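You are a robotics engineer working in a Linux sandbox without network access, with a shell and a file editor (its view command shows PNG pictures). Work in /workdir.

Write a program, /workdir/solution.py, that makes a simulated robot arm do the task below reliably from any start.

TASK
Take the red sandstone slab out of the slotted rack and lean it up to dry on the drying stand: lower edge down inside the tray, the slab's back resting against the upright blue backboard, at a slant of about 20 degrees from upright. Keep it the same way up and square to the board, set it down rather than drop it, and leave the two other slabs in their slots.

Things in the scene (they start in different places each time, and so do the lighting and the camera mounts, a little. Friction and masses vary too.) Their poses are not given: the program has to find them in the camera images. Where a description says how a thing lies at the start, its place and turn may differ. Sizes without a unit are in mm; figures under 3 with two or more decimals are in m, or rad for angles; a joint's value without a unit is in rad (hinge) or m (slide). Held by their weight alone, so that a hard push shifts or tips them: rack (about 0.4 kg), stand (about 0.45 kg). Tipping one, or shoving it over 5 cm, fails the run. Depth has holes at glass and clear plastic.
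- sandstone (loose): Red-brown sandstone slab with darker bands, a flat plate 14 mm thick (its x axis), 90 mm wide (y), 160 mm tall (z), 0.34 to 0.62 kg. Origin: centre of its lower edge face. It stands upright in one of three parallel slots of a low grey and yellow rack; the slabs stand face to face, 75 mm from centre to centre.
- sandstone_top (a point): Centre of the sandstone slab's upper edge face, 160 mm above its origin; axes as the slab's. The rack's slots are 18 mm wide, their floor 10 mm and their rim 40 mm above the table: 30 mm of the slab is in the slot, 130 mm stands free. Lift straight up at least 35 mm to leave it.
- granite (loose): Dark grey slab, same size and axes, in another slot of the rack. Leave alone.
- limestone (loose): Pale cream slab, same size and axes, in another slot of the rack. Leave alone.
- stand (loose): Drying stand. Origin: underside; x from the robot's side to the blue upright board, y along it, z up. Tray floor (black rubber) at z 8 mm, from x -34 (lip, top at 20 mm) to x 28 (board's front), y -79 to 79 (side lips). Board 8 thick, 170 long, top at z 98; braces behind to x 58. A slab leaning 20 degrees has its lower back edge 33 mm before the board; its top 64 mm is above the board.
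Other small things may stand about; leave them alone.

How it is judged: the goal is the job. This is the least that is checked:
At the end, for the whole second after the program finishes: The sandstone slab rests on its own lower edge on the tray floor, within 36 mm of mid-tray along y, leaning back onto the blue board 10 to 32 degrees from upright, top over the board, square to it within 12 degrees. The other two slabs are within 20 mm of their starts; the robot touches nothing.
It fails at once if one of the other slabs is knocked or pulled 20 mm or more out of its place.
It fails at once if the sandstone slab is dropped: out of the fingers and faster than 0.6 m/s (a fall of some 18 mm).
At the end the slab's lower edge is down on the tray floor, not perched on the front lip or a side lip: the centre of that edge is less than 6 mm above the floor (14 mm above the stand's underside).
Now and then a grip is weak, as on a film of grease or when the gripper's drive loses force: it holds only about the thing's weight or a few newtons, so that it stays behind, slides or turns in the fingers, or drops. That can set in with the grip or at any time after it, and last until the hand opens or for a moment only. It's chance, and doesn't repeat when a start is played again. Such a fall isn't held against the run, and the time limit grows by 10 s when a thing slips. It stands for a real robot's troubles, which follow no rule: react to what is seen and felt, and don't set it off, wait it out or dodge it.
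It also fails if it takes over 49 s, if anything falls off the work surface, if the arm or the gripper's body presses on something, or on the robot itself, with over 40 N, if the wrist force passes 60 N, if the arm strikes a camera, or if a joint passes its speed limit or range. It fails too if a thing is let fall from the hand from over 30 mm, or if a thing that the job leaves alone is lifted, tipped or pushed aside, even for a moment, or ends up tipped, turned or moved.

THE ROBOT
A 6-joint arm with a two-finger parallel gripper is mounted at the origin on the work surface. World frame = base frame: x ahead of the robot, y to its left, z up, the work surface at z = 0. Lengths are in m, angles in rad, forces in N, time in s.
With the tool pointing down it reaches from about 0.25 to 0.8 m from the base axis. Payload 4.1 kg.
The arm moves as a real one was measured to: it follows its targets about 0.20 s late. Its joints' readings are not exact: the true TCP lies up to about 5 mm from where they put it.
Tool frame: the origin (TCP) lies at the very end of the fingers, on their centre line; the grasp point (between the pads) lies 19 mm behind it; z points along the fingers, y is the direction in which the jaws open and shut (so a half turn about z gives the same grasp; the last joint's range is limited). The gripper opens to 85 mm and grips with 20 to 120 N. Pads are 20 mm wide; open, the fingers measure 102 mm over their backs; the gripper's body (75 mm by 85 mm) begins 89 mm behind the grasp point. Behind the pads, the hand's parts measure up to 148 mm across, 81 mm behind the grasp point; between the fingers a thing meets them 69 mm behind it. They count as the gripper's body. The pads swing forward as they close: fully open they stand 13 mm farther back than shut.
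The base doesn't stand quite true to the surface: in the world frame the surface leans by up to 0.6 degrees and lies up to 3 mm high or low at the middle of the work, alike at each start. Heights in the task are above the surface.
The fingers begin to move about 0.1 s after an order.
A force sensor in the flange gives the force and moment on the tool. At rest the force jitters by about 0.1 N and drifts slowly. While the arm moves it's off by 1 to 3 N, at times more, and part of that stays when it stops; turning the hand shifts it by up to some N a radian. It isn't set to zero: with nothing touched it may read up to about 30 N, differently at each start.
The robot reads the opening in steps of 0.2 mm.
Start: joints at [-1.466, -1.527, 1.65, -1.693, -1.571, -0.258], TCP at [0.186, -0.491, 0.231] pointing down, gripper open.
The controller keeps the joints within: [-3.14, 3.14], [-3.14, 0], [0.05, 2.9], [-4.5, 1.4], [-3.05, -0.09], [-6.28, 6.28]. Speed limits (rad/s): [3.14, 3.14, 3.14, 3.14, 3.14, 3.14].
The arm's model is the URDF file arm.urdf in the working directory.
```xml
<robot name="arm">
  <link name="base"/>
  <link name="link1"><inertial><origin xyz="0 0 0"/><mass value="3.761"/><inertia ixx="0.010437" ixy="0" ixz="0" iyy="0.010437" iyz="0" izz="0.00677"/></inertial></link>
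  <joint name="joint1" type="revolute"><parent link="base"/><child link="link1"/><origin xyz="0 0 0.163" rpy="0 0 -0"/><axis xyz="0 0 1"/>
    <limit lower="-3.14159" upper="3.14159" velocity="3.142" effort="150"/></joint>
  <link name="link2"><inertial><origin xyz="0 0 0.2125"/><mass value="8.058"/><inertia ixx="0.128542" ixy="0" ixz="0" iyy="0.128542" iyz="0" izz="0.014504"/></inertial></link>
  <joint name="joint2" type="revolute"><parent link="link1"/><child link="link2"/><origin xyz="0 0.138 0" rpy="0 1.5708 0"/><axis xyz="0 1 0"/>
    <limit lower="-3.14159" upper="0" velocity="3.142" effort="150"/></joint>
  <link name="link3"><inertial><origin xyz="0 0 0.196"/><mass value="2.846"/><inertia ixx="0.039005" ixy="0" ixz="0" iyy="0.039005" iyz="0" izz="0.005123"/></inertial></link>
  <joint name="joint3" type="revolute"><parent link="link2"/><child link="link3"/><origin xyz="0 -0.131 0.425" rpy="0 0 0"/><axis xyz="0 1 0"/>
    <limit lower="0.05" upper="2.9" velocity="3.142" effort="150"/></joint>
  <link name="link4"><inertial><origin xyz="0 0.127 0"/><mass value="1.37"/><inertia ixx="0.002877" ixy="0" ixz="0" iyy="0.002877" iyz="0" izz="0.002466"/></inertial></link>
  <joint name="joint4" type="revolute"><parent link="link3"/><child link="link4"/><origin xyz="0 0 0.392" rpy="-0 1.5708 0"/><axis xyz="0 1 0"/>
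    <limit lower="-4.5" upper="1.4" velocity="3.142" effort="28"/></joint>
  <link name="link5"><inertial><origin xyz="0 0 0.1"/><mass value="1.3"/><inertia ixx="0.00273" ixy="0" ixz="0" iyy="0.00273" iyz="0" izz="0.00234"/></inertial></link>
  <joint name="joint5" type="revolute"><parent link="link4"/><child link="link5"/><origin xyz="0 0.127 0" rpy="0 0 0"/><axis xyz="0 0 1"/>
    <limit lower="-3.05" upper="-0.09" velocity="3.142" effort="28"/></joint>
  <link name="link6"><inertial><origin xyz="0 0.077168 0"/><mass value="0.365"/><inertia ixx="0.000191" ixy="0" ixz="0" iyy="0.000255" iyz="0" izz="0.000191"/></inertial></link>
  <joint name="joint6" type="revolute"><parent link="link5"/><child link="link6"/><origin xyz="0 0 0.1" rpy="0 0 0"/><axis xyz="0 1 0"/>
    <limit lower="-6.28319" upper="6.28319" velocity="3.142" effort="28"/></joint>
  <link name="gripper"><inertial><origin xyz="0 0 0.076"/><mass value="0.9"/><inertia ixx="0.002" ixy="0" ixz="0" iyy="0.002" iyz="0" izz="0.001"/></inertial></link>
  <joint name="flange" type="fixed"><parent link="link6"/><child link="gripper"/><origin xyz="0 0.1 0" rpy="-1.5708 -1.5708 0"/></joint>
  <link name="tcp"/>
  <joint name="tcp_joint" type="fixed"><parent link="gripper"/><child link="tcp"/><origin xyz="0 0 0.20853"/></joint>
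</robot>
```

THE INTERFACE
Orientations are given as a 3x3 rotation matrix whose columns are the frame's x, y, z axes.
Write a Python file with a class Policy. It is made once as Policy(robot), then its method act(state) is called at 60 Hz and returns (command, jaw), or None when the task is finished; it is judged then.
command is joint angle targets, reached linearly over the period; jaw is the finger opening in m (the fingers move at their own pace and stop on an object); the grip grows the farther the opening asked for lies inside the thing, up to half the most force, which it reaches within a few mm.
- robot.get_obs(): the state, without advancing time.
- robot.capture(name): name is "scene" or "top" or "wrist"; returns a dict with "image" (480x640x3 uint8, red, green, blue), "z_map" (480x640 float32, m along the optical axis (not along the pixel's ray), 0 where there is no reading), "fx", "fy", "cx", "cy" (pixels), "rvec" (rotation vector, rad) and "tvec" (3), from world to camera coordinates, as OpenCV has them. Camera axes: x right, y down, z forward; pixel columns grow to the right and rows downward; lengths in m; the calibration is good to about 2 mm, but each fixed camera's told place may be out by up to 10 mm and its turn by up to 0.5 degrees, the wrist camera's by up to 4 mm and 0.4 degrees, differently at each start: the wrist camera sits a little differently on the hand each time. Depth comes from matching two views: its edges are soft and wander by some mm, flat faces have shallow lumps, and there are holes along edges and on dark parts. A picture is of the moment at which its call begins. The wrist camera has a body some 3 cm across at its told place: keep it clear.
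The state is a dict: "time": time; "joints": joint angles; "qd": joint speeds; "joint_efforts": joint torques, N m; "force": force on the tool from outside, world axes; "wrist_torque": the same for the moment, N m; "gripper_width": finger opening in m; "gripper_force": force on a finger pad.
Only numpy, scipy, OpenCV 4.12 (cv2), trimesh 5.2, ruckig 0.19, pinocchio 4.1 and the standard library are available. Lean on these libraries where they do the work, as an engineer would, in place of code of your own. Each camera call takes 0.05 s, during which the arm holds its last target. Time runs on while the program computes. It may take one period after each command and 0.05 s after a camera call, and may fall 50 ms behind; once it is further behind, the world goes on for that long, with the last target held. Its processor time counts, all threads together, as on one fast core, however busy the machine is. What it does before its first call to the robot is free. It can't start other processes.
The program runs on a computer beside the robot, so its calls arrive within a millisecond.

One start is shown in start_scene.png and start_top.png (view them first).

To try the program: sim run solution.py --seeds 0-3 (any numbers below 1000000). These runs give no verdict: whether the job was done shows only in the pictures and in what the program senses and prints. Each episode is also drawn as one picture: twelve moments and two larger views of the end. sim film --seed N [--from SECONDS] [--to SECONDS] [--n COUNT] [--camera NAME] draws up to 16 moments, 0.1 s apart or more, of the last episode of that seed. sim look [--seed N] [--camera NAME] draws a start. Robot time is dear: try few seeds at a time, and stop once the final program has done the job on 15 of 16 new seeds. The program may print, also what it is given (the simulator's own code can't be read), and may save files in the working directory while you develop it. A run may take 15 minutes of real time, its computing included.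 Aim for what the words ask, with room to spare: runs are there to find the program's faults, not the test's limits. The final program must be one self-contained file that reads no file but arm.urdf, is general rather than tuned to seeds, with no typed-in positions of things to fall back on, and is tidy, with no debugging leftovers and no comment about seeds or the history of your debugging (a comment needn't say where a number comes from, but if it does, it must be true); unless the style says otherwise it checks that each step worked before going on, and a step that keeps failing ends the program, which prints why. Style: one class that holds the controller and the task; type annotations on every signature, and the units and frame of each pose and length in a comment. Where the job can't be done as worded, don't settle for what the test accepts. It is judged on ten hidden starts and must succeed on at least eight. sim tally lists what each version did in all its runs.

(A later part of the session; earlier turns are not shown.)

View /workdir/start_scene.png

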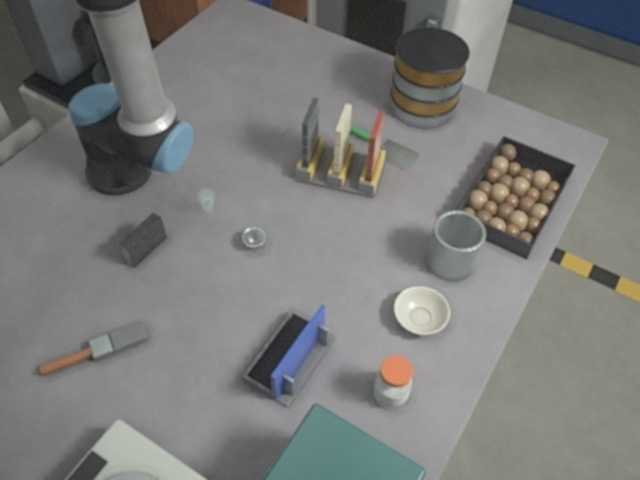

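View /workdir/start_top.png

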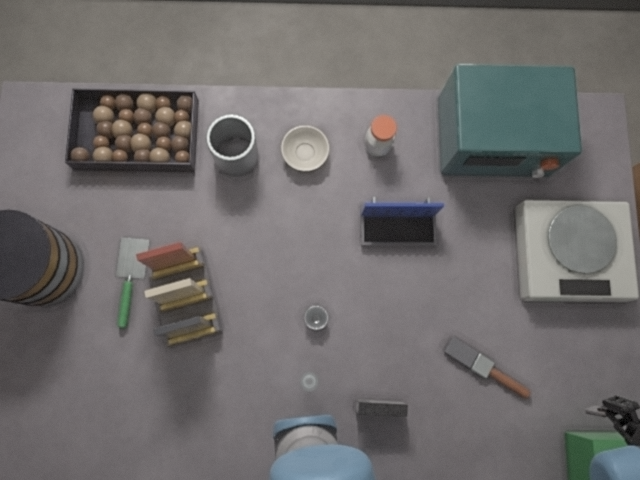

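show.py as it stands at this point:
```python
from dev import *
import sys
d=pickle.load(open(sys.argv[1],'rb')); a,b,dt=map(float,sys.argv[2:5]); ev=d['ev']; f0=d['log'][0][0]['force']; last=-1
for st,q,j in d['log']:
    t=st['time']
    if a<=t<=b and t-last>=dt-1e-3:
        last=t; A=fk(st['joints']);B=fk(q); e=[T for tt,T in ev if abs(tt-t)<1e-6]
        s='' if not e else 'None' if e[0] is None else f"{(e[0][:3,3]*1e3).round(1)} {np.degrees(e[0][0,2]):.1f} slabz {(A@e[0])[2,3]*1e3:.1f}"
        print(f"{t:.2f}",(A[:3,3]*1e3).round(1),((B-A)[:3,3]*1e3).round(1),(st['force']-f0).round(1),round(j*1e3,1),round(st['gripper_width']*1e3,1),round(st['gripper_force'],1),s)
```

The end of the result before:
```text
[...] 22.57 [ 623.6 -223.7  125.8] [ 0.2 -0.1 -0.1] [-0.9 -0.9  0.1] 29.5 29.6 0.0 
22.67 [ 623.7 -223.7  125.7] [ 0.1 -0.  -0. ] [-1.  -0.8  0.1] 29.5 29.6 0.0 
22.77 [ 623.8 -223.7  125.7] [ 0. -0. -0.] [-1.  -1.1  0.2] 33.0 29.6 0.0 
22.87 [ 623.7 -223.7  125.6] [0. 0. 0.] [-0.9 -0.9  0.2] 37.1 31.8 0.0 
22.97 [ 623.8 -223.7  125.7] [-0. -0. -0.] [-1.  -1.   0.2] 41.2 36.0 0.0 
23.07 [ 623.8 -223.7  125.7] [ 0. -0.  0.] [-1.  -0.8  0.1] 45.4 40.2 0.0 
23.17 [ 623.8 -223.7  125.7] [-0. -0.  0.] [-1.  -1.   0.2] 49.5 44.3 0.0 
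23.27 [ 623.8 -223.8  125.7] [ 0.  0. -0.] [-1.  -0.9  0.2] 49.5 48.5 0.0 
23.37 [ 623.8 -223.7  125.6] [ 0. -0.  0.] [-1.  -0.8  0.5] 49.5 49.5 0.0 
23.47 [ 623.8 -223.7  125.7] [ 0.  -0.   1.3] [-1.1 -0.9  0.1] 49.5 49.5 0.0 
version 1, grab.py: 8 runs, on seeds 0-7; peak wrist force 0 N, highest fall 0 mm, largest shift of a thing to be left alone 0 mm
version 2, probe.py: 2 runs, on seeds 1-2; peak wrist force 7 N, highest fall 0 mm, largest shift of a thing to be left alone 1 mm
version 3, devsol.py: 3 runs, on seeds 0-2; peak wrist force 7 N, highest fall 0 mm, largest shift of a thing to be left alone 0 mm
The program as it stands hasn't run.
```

```bash
cd /workdir; sim run devsol.py --seeds 3-10
```

```text
seed 3: ran (22.37 s)
  peaks (forces smoothed over 0.04 s; joint_speed as a share of its limit): {'wrist_N': 5.88, 'joint_speed': 0.6}
  printed:
      route t=7.8 n=47 maxz=0.052
      support (np.float64(0.007671184660238185), True) low 0.0134 held [ 0.6  0.  91.7] 0.1
      ready t=15.1 True [-11.6  -0.7   9.4] [ 0.2  0.1 -0. ]
    Done at 21.0 s: lean 19.8 deg, skew 0.1 deg, lower edge at [-10.9   0.4  11.3] mm in the stand frame.
    data/run_603494352765.pkl
seed 4: ran (20.37 s)
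  peaks (forces smoothed over 0.04 s; joint_speed as a share of its limit): {'wrist_N': 6.66, 'joint_speed': 0.55}
  printed:
      route t=7.0 n=28 maxz=0.048
      support (np.float64(0.0026519715290990514), True) low 0.0081 held [ 0.1  0.  91.9] 0.2
      ready t=13.0 True [-12.5  -0.3   8.8] [0.1 0.1 0. ]
    Done at 19.0 s: lean 19.9 deg, skew 0.0 deg, lower edge at [-11.2   1.4  10.9] mm in the stand frame.
    data/run_596705407969.pkl
seed 5: ran (22.48 s)
  peaks (forces smoothed over 0.04 s; joint_speed as a share of its limit): {'wrist_N': 6.27, 'joint_speed': 0.58}
  printed:
      route t=7.5 n=52 maxz=0.047
      support (np.float64(0.0050915124493735135), True) low 0.0111 held [ 0.5  0.  91.9] 0.2
      ready t=15.1 True [-12.6  -0.8   8.5] [ 0.1  0.1 -0. ]
    Done at 21.1 s: lean 20.3 deg, skew 0.0 deg, lower edge at [-11.9  -0.   10.8] mm in the stand frame.
    data/run_604221561215.pkl
seed 6: ran (21.83 s)
  peaks (forces smoothed over 0.04 s; joint_speed as a share of its limit): {'wrist_N': 5.54, 'joint_speed': 0.51}
  printed:
      route t=6.8 n=55 maxz=0.053
      support (np.float64(0.006715636864482514), True) low 0.0122 held [ 0.8  0.  91.6] 0.1
      ready t=14.5 True [-12.1  -0.2   9.8] [ 0.2  0.1 -0. ]
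    Done at 20.5 s: lean 19.7 deg, skew 0.0 deg, lower edge at [-10.7   1.2  11.5] mm in the stand frame.
    data/run_604734663262.pkl
seed 7: ran (20.37 s)
  peaks (forces smoothed over 0.04 s; joint_speed as a share of its limit): {'wrist_N': 4.6, 'joint_speed': 0.44}
  printed:
      route t=7.1 n=28 maxz=0.052
      support (np.float64(0.007375079667015194), True) low 0.0125 held [ 0.5  0.  92.1] 0.3
      ready t=13.0 True [-12.7  -0.5   8.2] [ 0.1  0.1 -0. ]
    Done at 19.0 s: lean 20.5 deg, skew 0.1 deg, lower edge at [-12.1   1.6  10.7] mm in the stand frame.
    data/run_638258090970.pkl
seed 8: ran (22.1 s, 0.05 s of it while the program computed)
  peaks (forces smoothed over 0.04 s; joint_speed as a share of its limit): {'wrist_N': 5.06, 'joint_speed': 0.48}
  printed:
      route t=7.2 n=50 maxz=0.052
      support (np.float64(0.006482510119570676), True) low 0.0119 held [ 0.2  0.  92.1] 0.2
      ready t=14.8 True [-12.5   0.3   8.2] [ 0.1  0.1 -0. ]
    Done at 20.8 s: lean 20.6 deg, skew -0.2 deg, lower edge at [-12.2   1.1  10.7] mm in the stand frame.
    data/run_674536118438.pkl
seed 9: ran (22.18 s)
  peaks (forces smoothed over 0.04 s; joint_speed as a share of its limit): {'wrist_N': 4.2, 'joint_speed': 0.45}
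  printed:
      route t=7.6 n=44 maxz=0.051
      support (np.float64(0.008742360637760588), True) low 0.0145 held [ 0.3  0.  92.2] 0.3
      ready t=14.8 True [-12.4  -0.5   7.6] [ 0.1  0.1 -0. ]
    Done at 20.8 s: lean 20.5 deg, skew -0.1 deg, lower edge at [-12.1  -0.1  10.5] mm in the stand frame.
    data/run_673647163982.pkl
seed 10: ran (20.6 s)
  peaks (forces smoothed over 0.04 s; joint_speed as a share of its limit): {'wrist_N': 4.76, 'joint_speed': 0.49}
  printed:
      route t=6.9 n=30 maxz=0.048
      support (np.float64(0.00275084207083179), True) low 0.008 held [ 0.   0.  91.8] 0.2
      ready t=13.3 True [-11.3   0.1   8.8] [0.1 0.1 0. ]
    Done at 19.2 s: lean 19.1 deg, skew -0.0 deg, lower edge at [-9.6  1.1 11.1] mm in the stand frame.
    data/run_650568733415.pkl
seed 3 drawn, picture: /workdir/pics/film_21_3.png
seed 4 drawn, picture: /workdir/pics/film_21_4.png
seed 5 drawn, picture: /workdir/pics/film_21_5.png
seed 6 drawn, picture: /workdir/pics/film_21_6.png
seed 7 drawn, picture: /workdir/pics/film_21_7.png
seed 8 drawn, picture: /workdir/pics/film_21_8.png
seed 9 drawn, picture: /workdir/pics/film_21_9.png
seed 10 drawn, picture: /workdir/pics/film_21_10.png
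8 run
```

```bash
cd /workdir; cat > inj.txt <<'E'

_Log = Policy
class Policy(_Log):
    MODES={43:('slot',.02),47:('slot',.07),52:('slot',.22),44:('goal',.045)}
    phase=0
    def act(s, st):
        if s.phase==1: st=dict(st,gripper_force=60.)
        return super().act(st)
    def inject(s,r):
        if s.phase==0 and s.routes:
            if not hasattr(s,'mode'): s.mode=s.MODES.get(len(s.routes[0])) or s.MODES[min(s.MODES,key=lambda k:abs(k-len(s.routes[0])))]
            k,d=s.mode; p=s._tool_pose()[:2,3]
            if (np.linalg.norm(p-s.slot[:2,3])>d if k=='slot' else np.linalg.norm(p-s.routes[0][-1][:2,3])<d): s.phase=1; print('  INJECT',s.mode,round(s.state['time'],2))
        if s.phase==1:
            if r[1]>.015: s.phase=2
            else: return r[0],.0139
        return r
E
cat solution.py wrap.txt inj.txt > devinj.py; for s in 1 3 5 9; do sim run devinj.py --seeds $s; done
```

```text
seed 1: ran (21.93 s)
  peaks (forces smoothed over 0.04 s; joint_speed as a share of its limit): {'wrist_N': 6.62, 'joint_speed': 0.49}
  printed:
      route t=7.8 n=43 maxz=0.051
      INJECT ('slot', 0.02) 9.23
      support (np.float64(0.007077750754227543), True) low 0.0114 held [ 0.1  0.  93. ] 0.2
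      ready t=14.6 True [-12.3  -0.3   8.4] [0.2 0.1 0. ]
    Done at 20.6 s: lean 20.1 deg, skew 0.1 deg, lower edge at [-11.5   0.8  10.6] mm in the stand frame.
    data/run_728007462004.pkl
seed 1 drawn, picture: /workdir/pics/film_22_1.png
1 run
seed 3: ran (22.32 s)
  peaks (forces smoothed over 0.04 s; joint_speed as a share of its limit): {'wrist_N': 5.84, 'joint_speed': 0.6}
  printed:
      route t=7.8 n=47 maxz=0.052
      INJECT ('slot', 0.07) 9.65
      support (np.float64(0.007671184660238185), True) low 0.0131 held [ 1.6  0.  91.8] -0.3
      ready t=15.0 True [-11.7  -1.7   9.5] [0.2 0.1 0. ]
    Done at 21.0 s: lean 19.4 deg, skew -0.2 deg, lower edge at [-10.3  -0.3  11.3] mm in the stand frame.
    data/run_766421089229.pkl
seed 3 drawn, picture: /workdir/pics/film_23_3.png
1 run
seed 5: ran (22.48 s)
  peaks (forces smoothed over 0.04 s; joint_speed as a share of its limit): {'wrist_N': 6.37, 'joint_speed': 0.58}
  printed:
      route t=7.5 n=52 maxz=0.047
      INJECT ('slot', 0.22) 10.77
      support (np.float64(0.0050915124493735135), True) low 0.0112 held [ 0.6  0.  91.8] 0.2
      ready t=15.1 True [-12.3  -0.7   8.5] [ 0.1  0.1 -0. ]
    Done at 21.1 s: lean 20.3 deg, skew 0.1 deg, lower edge at [-11.8  -0.   10.8] mm in the stand frame.
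    data/run_804081822366.pkl
seed 5 drawn, picture: /workdir/pics/film_24_5.png
1 run
seed 9: ran (22.17 s)
  peaks (forces smoothed over 0.04 s; joint_speed as a share of its limit): {'wrist_N': 4.1, 'joint_speed': 0.45}
  printed:
      route t=7.6 n=44 maxz=0.051
      INJECT ('goal', 0.045) 11.9
      support (np.float64(0.008742360637760588), True) low 0.0146 held [ 0.2  0.  92.1] 0.4
      ready t=14.8 True [-12.3  -0.5   7.6] [ 0.1  0.1 -0. ]
    Done at 20.8 s: lean 20.5 deg, skew 0.2 deg, lower edge at [-12.2  -0.2  10.5] mm in the stand frame.
    data/run_857060013669.pkl
seed 9 drawn, picture: /workdir/pics/film_25_9.png
1 run
```

```bash
cd /workdir; python - <<'E'
import pickle
for f in ('728007462004','804081822366'):
    d=pickle.load(open(f'data/run_{f}.pkl','rb')); print([(round(s['time'],1),round(s['gripper_width']*1e3,1),round(s['force'][2]-d['log'][0][0]['force'][2],1)) for s,q,j in d['log'] if 9<s['time']<13][::5])
E
```

```text
[(9.0, 13.0, np.float64(-6.4)), (9.4, 13.0, np.float64(-5.8)), (9.7, 14.0, np.float64(-5.4)), (10.0, 14.0, np.float64(-5.7)), (10.4, 14.0, np.float64(-5.7)), (10.7, 14.0, np.float64(-5.4)), (11.0, 14.0, np.float64(-5.0)), (11.4, 14.0, np.float64(-5.1)), (11.7, 14.0, np.float64(-6.8)), (12.0, 14.0, np.float64(-5.7)), (12.4, 14.0, np.float64(-5.9)), (12.7, 14.0, np.float64(-4.1))]
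[(9.0, 13.0, np.float64(-4.4)), (9.4, 13.0, np.float64(-3.9)), (9.7, 13.0, np.float64(-2.9)), (10.0, 13.0, np.float64(-3.6)), (10.4, 13.0, np.float64(-3.8)), (10.7, 13.0, np.float64(-4.1)), (11.0, 14.0, np.float64(-2.7)), (11.4, 14.0, np.float64(-5.2)), (11.7, 14.0, np.float64(-3.1)), (12.0, 14.0, np.float64(-3.3)), (12.4, 14.0, np.float64(-4.0)), (12.7, 14.0, np.float64(-4.3))]
```

```bash
cd /workdir; sed -i 's/\.0139/.0142/' inj.txt; cat solution.py wrap.txt inj.txt > devinj.py; for s in 1 3 5 9; do sim run devinj.py --seeds $s; done
```

```text
seed 1: ran (25.27 s)
  peaks (forces smoothed over 0.04 s; joint_speed as a share of its limit): {'wrist_N': 6.65, 'joint_speed': 0.49}
  printed:
      route t=7.8 n=43 maxz=0.051
      INJECT ('slot', 0.02) 9.23
    9.8 s: slip while carrying.
      support (np.float32(0.03842924), False) low 0.0367 held [ -0.7   0.  103.3] -3.1
      route t=9.8 n=38 maxz=0.051
    10.7 s: slip while carrying.
      support (np.float32(0.038428344), False) low 0.0381 held [ -1.1   0.  108.1] -1.2
      route t=11.8 n=38 maxz=0.051
      support (np.float64(0.007077750754227543), True) low 0.0124 held [ -1.4   0.  104.4] -0.8
      ready t=18.1 True [-12.3  -0.9   8.4] [ 0.1  0.1 -0. ]
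    Done at 23.9 s: lean 20.0 deg, skew 0.1 deg, lower edge at [-11.3   0.5  10.6] mm in the stand frame.
    data/run_917110204780.pkl
seed 1 drawn, picture: /workdir/pics/film_26_1.png
1 run
seed 3: ran (31.85 s)
  peaks (forces smoothed over 0.04 s; joint_speed as a share of its limit): {'wrist_N': 7.63, 'joint_speed': 0.6}
  printed:
      route t=7.8 n=47 maxz=0.052
      INJECT ('slot', 0.07) 9.65
    10.2 s: slip while carrying.
      support (np.float32(0.015034503), False) low -0.0007 held [-13.9   0.  126.3] 18.2
      route t=10.2 n=35 maxz=0.032
    11.2 s: slip while carrying.
      support (np.float32(0.015034826), False) low -0.001 held [-16.5   0.  130.6] 17.9
      route t=12.4 n=35 maxz=0.032
    12.8 s: slip while carrying.
      support (np.float32(0.015036392), False) low 0.0009 held [-20.1   0.  136.4] 2.5
      route t=12.8 n=35 maxz=0.032
    13.2 s: slip while carrying.
      support (np.float32(0.015036401), False) low 0.0009 held [-20.1   0.  136.5] 2.5
      route t=14.2 n=35 maxz=0.032
    14.6 s: slip while carrying.
      support (-0.00046923847375280144, True) low -0.0009 held [-20.8   0.  137.5] 3.8
      ready t=15.6 False [   5.6 -299.1    2. ] [ 0.4  0.2 34.9]
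      route t=17.2 n=35 maxz=0.032
    20.4 s: slip while carrying.
      support (np.float32(0.019616053), False) low 0.0263 held [ 1.1  0.  95. ] -0.1
      route t=20.4 n=14 maxz=0.032
      support (np.float64(0.007671184660238185), True) low 0.0133 held [ 0.9  0.  95. ] -0.1
      ready t=24.6 True [-11.4  -0.4   9.4] [ 0.2  0.1 -0. ]
    Done at 30.5 s: lean 19.4 deg, skew -0.1 deg, lower edge at [-10.3   0.8  11.3] mm in the stand frame.
    data/run_982523021047.pkl
seed 3 drawn, picture: /workdir/pics/film_27_3.png
1 run
seed 5: ran (25.98 s)
  peaks (forces smoothed over 0.04 s; joint_speed as a share of its limit): {'wrist_N': 45.86, 'joint_speed': 0.58}
  printed:
      route t=7.5 n=52 maxz=0.047
      INJECT ('slot', 0.22) 10.77
    11.4 s: slip while carrying.
      support (-0.003983230041214801, True) low -0.004 held [  1.9   0.  111.3] 0.6
      ready t=12.1 False [  64.  -173.9    1.3] [ 0.3 -0.1  0. ]
      route t=13.4 n=23 maxz=0.029
      support (np.float64(0.0050915124493735135), True) low 0.0109 held [ 0.1  0.  92. ] 0.2
      ready t=18.6 True [-12.   -0.6   8.6] [ 0.3  0.1 -0. ]
    Done at 24.6 s: lean 20.4 deg, skew 0.0 deg, lower edge at [-11.9  -0.4  10.9] mm in the stand frame.
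    data/run_29674221462.pkl
seed 5 drawn, picture: /workdir/pics/film_28_5.png
1 run
seed 9: ran (25.92 s)
  peaks (forces smoothed over 0.04 s; joint_speed as a share of its limit): {'wrist_N': 4.1, 'joint_speed': 0.45}
  printed:
      route t=7.6 n=44 maxz=0.051
      INJECT ('goal', 0.045) 11.9
    12.6 s: slip while carrying.
      support (np.float64(0.008742360637760588), True) low 0.0081 held [  0.6   0.  116.2] 0.7
      ready t=13.5 False [-18.5  -4.6   7.5] [ 0.1 -0.   0. ]
      route t=14.9 n=3 maxz=0.033
      support (np.float64(0.008742360637760588), True) low 0.0144 held [ 0.2  0.  92.2] 0.1
      ready t=18.6 True [-12.3  -0.1   7.6] [0.2 0.1 0. ]
    Done at 24.6 s: lean 20.0 deg, skew -0.0 deg, lower edge at [-11.6   0.2  10.5] mm in the stand frame.
    data/run_88937182391.pkl
seed 9 drawn, picture: /workdir/pics/film_29_9.png
1 run
```

```bash
cd /workdir; python show.py data/run_29674221462.pkl 10.7 12.2 .03; echo; python show.py data/run_982523021047.pkl 9.6 15.7 .06;echo;  python show.py data/run_982523021047.pkl 19 21 .06; sim film --seed 3 --from 9.7 --to 16 --n 16 --camera wrist; sim tally
```

```text
10.70 [548.  -90.3 104.9] [-41.3   0.8   0.2] [ 0.8 -0.4 -4.1] 0.0 13.0 59.4 [ 0.4  0.  92. ] 0.2 slabz 12.9
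10.77 [538.1 -90.1 104.9] [-41.3   1.6   0.2] [ 2.6  0.5 -4.5] 0.0 13.0 59.4 [ 0.6  0.  92. ] 0.1 slabz 13.0
10.83 [528.1 -90.  105. ] [-40.1   3.5   2.8] [ 1.5  0.1 -4.4] 0.0 13.0 60.0 [ 0.8  0.  92. ] 0.1 slabz 13.0
10.90 [518.  -89.8 105. ] [-37.7   6.4   6.7] [ 0.4 -0.3 -3.9] 0.0 13.0 60.0 [ 0.8  0.  92. ] 0.1 slabz 13.0
10.97 [508.2 -89.1 105.3] [0. 0. 0.] [1.7 0.1 0.3] 0.0 14.2 60.0 [ 1.1  0.  95.5] 0.1 slabz 9.8
11.03 [499.  -88.1 106.9] [ 9.2 -1.  -1.5] [ 1.5 -0.4 -1.3] 0.0 14.2 60.0 
11.07 [494.8 -87.  107.7] [13.4 -2.1 -2.4] [-3.7  2.  -1.4] 0.0 14.2 60.0 
11.10 [494.1 -86.6 108.2] [14.1 -2.5 -2.9] [-1.5  0.8 -0.2] 0.0 14.2 60.0 
11.13 [495.8 -86.9 108.1] [12.3 -2.2 -2.8] [-1.9  0.1  6.9] 0.0 14.2 60.0 
11.17 [498.2 -87.5 108. ] [10.  -1.6 -2.7] [-6.   0.6 18.9] 0.0 14.2 60.0 
11.20 [500.4 -88.  107.9] [ 7.7 -1.1 -2.6] [-6.4  1.4 25.2] 0.0 14.2 60.0 
11.23 [502.5 -88.5 107.9] [ 5.7 -0.7 -2.5] [-8.2  0.9 31.7] 0.0 14.2 60.0 
11.27 [504.  -88.9 107.8] [ 4.2 -0.2 -2.5] [-11.8   2.2  29.3] 0.0 14.2 60.0 
11.30 [505.3 -89.1 107.7] [ 2.9 -0.  -2.4] [-10.2   2.   35.9] 0.0 14.2 60.0 
11.33 [506.2 -89.3 107.7] [ 2.   0.2 -2.4] [-11.9   1.3  40.2] 0.0 14.5 60.0 
11.37 [506.8 -89.5 107.8] [0. 0. 0.] [-13.6   1.8  42.6] 0.0 14.5 60.0 [  1.9   0.  111.3] 0.6 slabz -3.5
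11.43 [507.5 -89.6 107.7] [-0.7  0.2  0.1] [-12.1   2.4  40. ] 0.0 14.5 60.0 
11.47 [508.  -89.6 107.7] [-1.2  0.2  0.1] [-10.6   1.8  39.6] 0.0 14.5 60.0 
11.50 [508.  -89.7 107.8] [-1.2  0.2 -0. ] [-10.6   1.8  33.1] 0.0 14.5 60.0 
11.53 [507.7 -89.7 107.9] [-0.9  0.2 -0.1] [-9.7  1.8 26.1] 0.0 14.5 60.0 
11.57 [507.6 -89.6 107.9] [-0.8  0.2 -0.1] [-3.2  0.7 15.7] 0.0 14.2 60.0 
11.60 [507.5 -89.6 107.9] [-0.7  0.1 -0.1] [-3.3  1.  13.3] 0.0 14.2 60.0 
11.63 [507.3 -89.5 107.9] [-0.5  0.1 -0.1] [-2.4  1.1 11.2] 0.0 14.2 60.0 
11.67 [507.2 -89.5 107.9] [-0.4  0.1 -0.2] [-2.   0.9  9.6] 0.0 14.2 60.0 
11.70 [507.1 -89.5 108. ] [-0.3  0.  -0.2] [-1.7  0.9  8.4] 0.0 14.2 60.0 
11.73 [507.  -89.5 107.9] [-0.2  0.  -0.2] [-1.5  0.7  6.9] 0.0 14.2 60.0 
11.77 [507.  -89.5 108. ] [-0.1  0.  -0.2] [-1.7  1.   6.7] 22.0 14.2 60.0 [  1.9   0.  111.3] 0.6 slabz -3.3
11.83 [506.9 -89.4 108. ] [-0.1 -0.  -0.2] [-1.4  1.   6. ] 22.0 14.2 8.9 
11.87 [506.8 -89.4 108. ] [-0.  -0.  -0.2] [-1.3  0.8  5.9] 22.0 14.2 8.7 
11.90 [506.8 -89.4 108. ] [-0.  -0.  -0.2] [-1.2  0.6  5.6] 22.0 14.2 8.6 
11.93 [506.8 -89.4 108. ] [-0.  -0.  -0.2] [1.  0.1 0.1] 22.0 15.7 0.0 
11.97 [506.8 -89.5 107.9] [-0.  -0.  -0.1] [ 1.  -0.1  0.2] 22.0 20.3 0.0 
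12.00 [506.8 -89.5 107.8] [-0. -0. -0.] [ 1.2 -0.1  0. ] 22.0 21.8 0.0 
12.03 [506.8 -89.4 107.8] [-0. -0. -0.] [ 1.2 -0.1  0.2] 22.0 22.1 0.0 
12.07 [506.8 -89.4 107.8] [ 0. -0. -0.] [1.  0.1 0.1] 22.0 22.1 0.0 
12.10 [506.8 -89.4 107.7] [ 0. -0.  0.] [ 1.1 -0.   0.2] 22.0 22.1 0.0 
12.13 [506.8 -89.4 107.7] [ 0. -0.  0.] [ 1.2 -0.2  0.1] 22.0 22.1 0.0 [  2.1   0.9 111.1] 0.5 slabz -3.3

9.65 [ 443.6 -105.6  142.8] [-2.9 39.9 -2.7] [-0.7 -0.7 -5.3] 0.0 12.7 66.9 [ 1.2  0.  94. ] -0.0 slabz 48.8
9.72 [442.2 -95.8 142.8] [-1.6 38.3 -8.4] [-0.1 -0.9 -5.3] 0.0 12.7 60.0 [ 1.2  0.  93.9] 0.1 slabz 48.8
9.78 [441.6 -86.1 142.5] [ -1.   36.8 -13.9] [-0.5 -0.1 -4.7] 0.0 12.7 60.0 [ 0.7  0.  93.9] 0.2 slabz 48.6
9.85 [441.3 -76.7 141.1] [0. 0. 0.] [ 0.2 -1.   0.8] 0.0 14.2 60.0 [ 1.2  0.  96.4] -0.1 slabz 44.7
9.92 [441.3 -67.9 138.1] [ 0.  -8.9  3. ] [ 0.2 -0.2  0.6] 0.0 14.2 60.0 
9.98 [440.9 -62.9 135.6] [  0.4 -13.9   5.5] [-0.5  1.2 -1.8] 0.0 14.2 60.0 
10.05 [441.1 -66.6 137. ] [  0.2 -10.1   4.1] [ 0.5  1.1 -4.6] 0.0 14.2 60.0 
10.12 [441.2 -70.8 138.5] [ 0.1 -6.   2.5] [-0.1  0.3 -3.7] 0.0 14.2 60.0 
10.18 [441.2 -73.4 139.6] [ 0.1 -3.3  1.5] [ 0.2  0.3 -3.1] 0.0 14.2 60.0 
10.25 [441.2 -75.  140.2] [ 0.1 -1.7  0.9] [ 0.  -0.1 -3.6] 0.0 14.2 60.0 [-13.9   0.  126.3] 18.2 slabz 14.0
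10.37 [441.2 -76.1 140.6] [-0.2  0.2  0.7] [-0.3  0.5 -4.2] 0.0 14.2 60.0 [-14.9   0.  126.4] 18.6 slabz 14.3
10.43 [441.2 -76.3 140.7] [-0.9  2.1  1. ] [-0.3  0.5 -4.1] 0.0 14.2 60.0 [-14.8   0.  126.6] 18.5 slabz 14.3
10.50 [441.1 -76.4 140.8] [-1.9  4.7  1.7] [-0.1  0.2 -3.8] 0.0 14.2 60.0 [-15.1   0.  126.5] 18.7 slabz 14.4
10.57 [441.  -76.1 140.9] [-2.9  7.3  2.3] [ 0.2  0.3 -3.9] 0.0 14.2 60.0 [-15.5   0.  126.7] 18.7 slabz 14.3
10.63 [440.6 -75.2 141.2] [-3.7  9.2  2.8] [ 0.  -0.4 -4. ] 0.0 14.2 60.0 [-16.4   0.  126.9] 18.9 slabz 14.1
10.70 [439.9 -73.6 141.6] [-4.3 10.5  3.1] [ 0.7 -0.5 -3.4] 0.0 14.2 60.0 [-16.4   0.  127.9] 18.9 slabz 13.4
10.77 [439.  -71.3 142.2] [0. 0. 0.] [ 0.1 -0.3 -3.2] 0.0 14.2 60.0 [-16.    0.  129.3] 19.0 slabz 12.4
10.83 [438.  -68.8 142.9] [ 1.  -2.5 -0.7] [-0.6  0.6 -2. ] 0.0 14.2 60.0 
10.90 [437.2 -66.9 143.4] [ 1.8 -4.4 -1.1] [-1.5  2.4 -0.9] 0.0 14.2 60.0 
10.97 [437.8 -68.  143.1] [ 1.2 -3.3 -0.9] [-0.3  0.8  0.3] 0.0 14.2 60.0 
11.03 [438.4 -69.5 142.8] [ 0.6 -1.9 -0.6] [-0.4  0.7  0.8] 0.0 14.2 60.0 
11.10 [438.7 -70.3 142.6] [ 0.3 -1.  -0.4] [-0.1  1.   1.3] 0.0 14.2 60.0 
11.17 [438.9 -70.8 142.5] [ 0.1 -0.5 -0.2] [-0.4  1.2  1.3] 0.0 14.2 60.0 [-16.5   0.  130.6] 17.9 slabz 11.3
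11.23 [439.  -71.  142.4] [ 0.  -0.3 -0.2] [-0.5  1.   1.7] 0.0 14.2 60.0 
11.30 [439.  -71.2 142.4] [-0.1 -0.1 -0.6] [-0.5  1.1  1.2] 0.0 14.2 60.0 
11.37 [439.1 -71.2 142.3] [-0.1  0.  -1.1] [-0.5  1.4  1.8] 0.0 14.2 60.0 
11.43 [439.1 -71.2 142.1] [-0.1  0.1 -1.4] [-0.5  1.3  1.6] 0.0 14.2 60.0 
11.50 [439.  -71.1 141.7] [-0.1  0.1 -1.5] [-0.6  1.4  1.3] 0.0 14.2 60.0 
11.57 [439.1 -71.1 141.3] [-0.1  0.1 -1.6] [-0.8  1.4  1.6] 0.0 14.2 60.0 
11.63 [439.  -71.  140.8] [-0.1  0.1 -1.6] [-0.6  1.1  1.7] 0.0 14.2 60.0 
11.70 [439.  -71.  140.3] [-0.1  0.1 -1.6] [-0.6  1.1  1.7] 0.0 14.2 60.0 
11.77 [439.  -70.9 139.8] [-0.1  0.1 -1.3] [-0.6  0.9  1.5] 0.0 14.2 60.0 
11.83 [439.  -70.8 139.3] [-0.1  0.  -0.8] [-0.6  1.   1.4] 0.0 14.2 60.0 
11.90 [439.  -70.8 139. ] [-0.1 -0.  -0.5] [-0.4  1.1  1.6] 0.0 14.2 60.0 
11.97 [438.9 -70.7 138.8] [-0.1 -0.1 -0.3] [-0.4  1.2  1.5] 0.0 14.2 60.0 
12.05 [439.  -70.7 138.7] [-0.1 -0.1 -0.2] [-0.5  1.1  1.5] 22.0 14.2 1.1 
12.12 [439.  -70.7 138.6] [-0.1 -0.1 -0.1] [-0.4  1.3  1.7] 22.0 14.2 1.1 
12.18 [438.9 -70.8 138.6] [-0.  -0.  -0.1] [-0.3 -0.1 -0.1] 0.0 20.1 0.0 
12.25 [438.9 -70.8 138.5] [ 0.  0. -0.] [-0.  -0.1 -0.2] 0.0 20.6 0.0 
12.32 [438.8 -70.6 138.4] [ 0.1 -0.2  0.1] [-1.3  3.8 -4.5] 0.0 11.5 36.4 
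12.38 [438.6 -70.6 138.2] [0. 0. 0.] [-0.8  0.4 -1.8] 0.0 9.8 62.4 [-19.9   0.  136.5] 2.5 slabz 1.1
12.45 [438.7 -70.6 138.3] [-0.  0. -0.] [-0.9  0.1 -1.8] 0.0 9.8 62.4 
12.52 [438.6 -70.6 138.2] [0. 0. 0.] [-0.7  0.1 -1.4] 0.0 9.8 62.5 
12.58 [438.6 -70.6 138.2] [ 0. -0.  0.] [-0.6 -0.1 -0.9] 0.0 9.8 62.6 
12.65 [438.6 -70.6 138.2] [ 0. -0.  0.] [-0.5 -0.2 -0.4] 0.0 9.8 62.6 
12.72 [438.6 -70.6 138.2] [ 0. -0.  0.] [-0.6 -0.2 -0.2] 0.0 9.8 62.6 
12.78 [438.6 -70.6 138.2] [0. 0. 0.] [-0.5 -0.4 -0.2] 0.0 9.8 62.6 [-20.1   0.  136.4] 2.5 slabz 1.1
12.85 [438.6 -70.6 138.2] [ 0. -0.  0.] [-0.4 -0.5 -0.2] 0.0 9.8 62.6 
12.92 [438.6 -70.6 138.2] [ 0. -0.  0.] [-0.2 -0.2  0.1] 0.0 9.8 62.6 
12.98 [438.6 -70.6 138.2] [0. 0. 0.] [-0.3 -0.4  0.2] 0.0 9.8 62.6 
13.05 [438.5 -70.6 138.2] [0. 0. 0.] [-0.3 -0.4  0.2] 0.0 9.8 62.7 
13.12 [438.5 -70.6 138.2] [ 0.1 -0.   0. ] [-0.6 -0.3  0.1] 0.0 9.8 62.7 
13.18 [438.5 -70.6 138.2] [ 0. -0.  0.] [-0.3 -0.4  0.3] 0.0 9.8 62.7 [-20.1   0.  136.5] 2.5 slabz 1.0
13.25 [438.5 -70.6 138.2] [ 0.1  0.  -0. ] [-0.2 -0.5  0.3] 0.0 9.8 62.7 
13.32 [438.5 -70.6 138.2] [ 0.   0.  -0.5] [-0.4 -0.5  0.5] 0.0 9.8 62.7 
13.38 [438.6 -70.6 138.2] [-0.   0.1 -1. ] [-0.3 -1.   1.6] 0.0 9.8 62.7 
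13.45 [438.7 -70.7 138. ] [-0.  0.  0.] [-0.4 -1.4  4. ] 0.0 9.8 63.0 
13.52 [438.8 -70.9 138. ] [-0.1  0.2  0.1] [-0.4 -1.6  5. ] 0.0 9.8 63.1 
13.58 [438.7 -70.8 138. ] [-0.1  0.1  0. ] [-0.5 -1.   3.1] 0.0 9.8 63.0 
13.65 [438.7 -70.8 138.1] [-0.1  0.1 -0. ] [-0.  -0.6  2.2] 0.0 9.8 62.9 
13.72 [438.7 -70.7 138.1] [-0.   0.1 -0. ] [-0.4 -0.7  1.8] 0.0 9.8 62.8 
13.78 [438.7 -70.8 138.1] [-0.   0.1 -0.1] [-0.4 -0.7  1.6] 22.0 9.8 62.8 [-19.6   0.  136.6] 2.3 slabz 0.9
13.85 [438.6 -70.7 138.1] [-0.  0. -0.] [-0.4 -0.7  1.6] 22.0 9.8 62.8 
13.92 [438.6 -70.7 138.1] [-0.   0.  -0.1] [-0.3 -0.5  1.5] 22.0 9.8 62.8 
13.98 [438.5 -70.6 137.9] [ 0.1 -0.1  0.1] [-0.2 -0.1 -0.2] 0.0 15.9 0.0 
14.05 [438.6 -70.7 138. ] [ 0. -0.  0.] [-0.1 -0.1 -0.1] 0.0 20.6 0.0 
14.12 [438.7 -70.7 138.2] [-0.1  0.1 -0.1] [-1.5  1.8  9.3] 0.0 11.5 36.6 
14.18 [438.8 -70.7 138.4] [-0.2  0.  -0.4] [-1.7  1.4  5.7] 0.0 9.8 62.5 
14.28 [438.8 -70.7 138.4] [-0.  0. -0.] [-1.3  1.3  5.5] 0.0 9.8 62.4 
14.35 [438.8 -70.7 138.4] [ 0. -0.  0.] [-1.1  0.9  4.2] 0.0 9.8 62.3 
14.42 [438.8 -70.7 138.4] [ 0.  -0.1 -0. ] [-1.2  0.9  3. ] 0.0 9.8 62.2 
14.48 [438.8 -70.7 138.4] [ 0. -0.  0.] [-1.   0.8  1.9] 0.0 9.8 62.1 
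14.55 [438.8 -70.7 138.4] [ 0. -0. -0.] [-1.   0.7  1.5] 0.0 9.8 62.1 
14.62 [438.8 -70.7 138.4] [ 0.  -0.1 -0. ] [-0.9  0.9  1.4] 0.0 9.8 62.0 [-20.8   0.  137.5] 3.8 slabz 0.2
14.68 [438.8 -70.7 138.5] [ 0.  -0.1 -0.1] [-1.   0.9  1.3] 0.0 9.8 62.0 
14.75 [438.8 -70.7 138.4] [ 0.  -0.  -0.6] [-1.   0.9  1.3] 0.0 9.8 62.0 
14.82 [438.8 -70.7 138.4] [-0.   0.  -1.1] [-1.7  1.1  4. ] 0.0 9.8 62.3 
14.88 [438.9 -70.7 138.3] [-0.1  0.   0.1] [-2.4  2.   8.2] 0.0 9.8 62.7 
14.95 [439.  -70.7 138.4] [-0.1 -0.  -0. ] [-1.9  1.7  5.3] 0.0 9.8 62.5 
15.02 [438.9 -70.7 138.4] [-0. -0.  0.] [-1.7  1.   3.3] 0.0 9.8 62.2 
15.08 [438.9 -70.7 138.4] [-0.  -0.1 -0. ] [-1.6  0.9  2.4] 0.0 9.8 62.1 
15.15 [438.9 -70.7 138.4] [-0. -0. -0.] [-1.2  0.9  1.9] 0.0 9.8 62.1 
15.25 [438.8 -70.7 138.5] [ 0. -0. -0.] [-1.2  0.9  1.5] 22.0 9.8 62.1 
15.32 [438.8 -70.7 138.5] [ 0.  -0.  -0.1] [-1.2  0.8  1.3] 22.0 9.8 62.0 
15.38 [438.7 -70.6 138.2] [ 0.2 -0.1  0.2] [ 0.2 -0.1 -0.2] 22.0 15.9 0.0 
15.45 [438.8 -70.7 138.4] [ 0. -0.  0.] [-0.3 -0.2 -0.2] 22.0 21.8 0.0 
15.52 [438.9 -70.7 138.4] [-0. -0. -0.] [-0.1 -0.2 -0.3] 22.0 22.1 0.0 
15.58 [438.9 -70.7 138.4] [-0. -0. -0.] [-0.1  0.  -0.3] 22.0 22.1 0.0 [-19.8  -0.3 137.7] 3.4 slabz 0.0
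15.70 [438.9 -70.7 138.4] [-0.  0. -0.] [-0.  -0.2 -0.3] 22.0 22.1 0.0 

19.02 [430.6  -2.5 108.1] [ 0.3 30.1  0.4] [-0.1 -0.6 -5.3] 0.0 13.0 58.5 [ 0.5  0.  91.9] 0.1 slabz 16.2
19.08 [430.7   3.5 108. ] [ 0.3 33.9  0.4] [ 0.1 -1.1 -5.7] 0.0 13.0 58.5 [ 0.4  0.  91.8] 0.1 slabz 16.2
19.15 [430.8  10.4 108.1] [ 0.2 36.6  0.4] [ 0.8 -0.8 -6.1] 0.0 13.0 58.5 [ 0.3  0.  91.8] 0.2 slabz 16.2
19.22 [430.8  18.4 108.1] [ 0.1 37.6  0.3] [ 0.  -1.4 -5.4] 0.0 13.0 58.5 [ 0.1  0.  91.8] 0.2 slabz 16.3
19.28 [430.8  27.2 108.1] [ 0.2 36.8  0.4] [-0.1 -1.4 -5.1] 0.0 13.0 58.5 [ 0.5  0.  91.9] 0.1 slabz 16.2
19.35 [430.9  36.3 108.1] [ 0.1 34.8  0.3] [-0.4 -1.6 -5.2] 0.0 13.0 58.5 [ 0.4  0.  91.9] 0.1 slabz 16.3
19.42 [430.9  45.4 108.1] [ 0.1 33.2  0.4] [-0.  -1.5 -5.1] 0.0 13.0 58.5 [ 0.3  0.  91.8] 0.2 slabz 16.3
19.48 [430.9  53.9 108.1] [ 0.1 32.9  1.2] [ 0.7 -1.2 -6.2] 0.0 13.0 58.5 [ 0.4  0.  91.9] 0.2 slabz 16.2
19.55 [430.9  61.9 108.1] [ 0.2 33.3  5. ] [ 1.8 -0.3 -5.5] 0.0 13.0 58.5 [ 0.5  0.  91.9] 0.1 slabz 16.3
19.62 [430.9  69.8 108.2] [ 0.2 33.5 10.6] [ 0.4 -1.1 -5.4] 0.0 13.0 58.5 [ 0.5  0.  91.9] 0.1 slabz 16.3
19.68 [430.8  77.7 108.8] [ 0.2 34.1 14.6] [ 0.5 -0.1 -5.3] 0.0 13.0 58.5 [ 0.2  0.  91.8] 0.2 slabz 17.0
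19.75 [430.8  85.7 110.7] [ 0.3 36.  12.7] [ 0.2 -1.3 -5.4] 0.0 13.0 58.5 [ 0.3  0.  91.8] 0.2 slabz 18.9
19.82 [430.8  93.9 114.1] [ 0.2 37.9  9.3] [ 1.2 -2.5 -5.1] 0.0 13.0 58.5 [ 0.3  0.  91.8] 0.2 slabz 22.3
19.88 [431.1 102.3 117.8] [-0.  39.5  5.7] [-0.2 -0.6 -5. ] 0.0 13.0 58.5 [ 0.6  0.  92. ] 0.1 slabz 25.8
19.95 [431.1 111.2 120.2] [-0.1 40.5  3.2] [-1.1 -1.1 -4.5] 0.0 13.2 40.1 [ 0.7  0.  92.2] -0.0 slabz 28.1
20.02 [431.1 120.7 121.6] [0. 0. 0.] [-0.5 -1.1 -5. ] 0.0 12.7 66.2 [ 1.1  0.  94.9] -0.1 slabz 26.6
20.08 [431.1 130.4 122.3] [-0.  -9.7 -0.8] [ 0.2 -0.6 -5.7] 0.0 12.7 66.2 
20.15 [431.1 136.1 122.7] [ -0.  -15.4  -1.1] [ 0.1  3.8 -5.1] 0.0 12.7 66.3 
20.22 [430.9 131.8 122.1] [  0.1 -11.1  -0.5] [-0.1 -0.1 -6. ] 0.0 12.7 66.2 
20.28 [430.9 127.2 121.7] [ 0.2 -6.5 -0.1] [ 0.  -0.9 -6. ] 0.0 12.7 66.2 
20.35 [430.8 124.2 121.4] [ 0.2 -3.5  0.1] [-0.4 -0.1 -5.8] 0.0 12.7 66.2 
20.42 [430.8 122.5 121.3] [ 0.2 -1.8  0.4] [ 0.1 -0.4 -5.9] 0.0 12.7 66.2 [ 1.1  0.  95. ] -0.1 slabz 26.4
20.53 [430.8 121.3 121.2] [ 0.1 -0.1  2.1] [ 0.2 -0.  -5.5] 0.0 12.7 66.2 [ 0.9  0.  94.9] -0.1 slabz 26.3
20.60 [430.8 121.  121.2] [-0.1  0.8  4.3] [ 0.2 -0.1 -5.5] 0.0 12.7 66.2 [ 1.  0. 95.] -0.1 slabz 26.3
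20.67 [430.7 120.9 121.4] [-0.1  1.2  5.1] [ 0.1 -0.3 -5.8] 0.0 12.7 66.2 [ 1.  0. 95.] -0.1 slabz 26.4
20.73 [430.6 121.  122.2] [-0.   1.1  4.4] [-0.4 -0.4 -5.8] 0.0 12.7 66.2 [ 1.1  0.  95. ] -0.1 slabz 27.2
20.80 [430.5 121.4 123.4] [0.1 0.7 3.2] [ 0.2 -0.5 -5.8] 0.0 12.7 66.2 [ 0.9  0.  94.9] -0.1 slabz 28.5
20.87 [430.4 121.7 124.6] [0.2 0.6 2. ] [ 0.4 -0.3 -5.4] 0.0 12.7 66.2 [ 1.  0. 95.] -0.1 slabz 29.6
20.93 [430.3 121.9 125.3] [0.3 2.1 1.2] [ 0.6 -0.5 -5.4] 0.0 12.7 66.2 [ 1.3  0.  95. ] -0.2 slabz 30.4
21.00 [430.3 122.  125.8] [0.4 6.  0.8] [ 0.4 -0.2 -5.7] 0.0 12.7 66.2 [ 0.7  0.  94.9] -0.0 slabz 30.8
picture: /workdir/pics/part_0_3.png
version 1, grab.py: 8 runs, on seeds 0-7; peak wrist force 0 N, highest fall 0 mm, largest shift of a thing to be left alone 0 mm
version 2, probe.py: 2 runs, on seeds 1-2; peak wrist force 7 N, highest fall 0 mm, largest shift of a thing to be left alone 1 mm
version 3, devsol.py: 11 runs, on seeds 0-10; peak wrist force 7 N, highest fall 0 mm, largest shift of a thing to be left alone 0 mm
version 4, devinj.py: 4 runs, on seeds 1,3,5,9; peak wrist force 7 N, highest fall 0 mm, largest shift of a thing to be left alone 0 mm
version 5, devinj.py: 4 runs, on seeds 1,3,5,9; peak wrist force 46 N, highest fall 31 mm, largest shift of a thing to be left alone 0 mm
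The program as it stands hasn't run.
```

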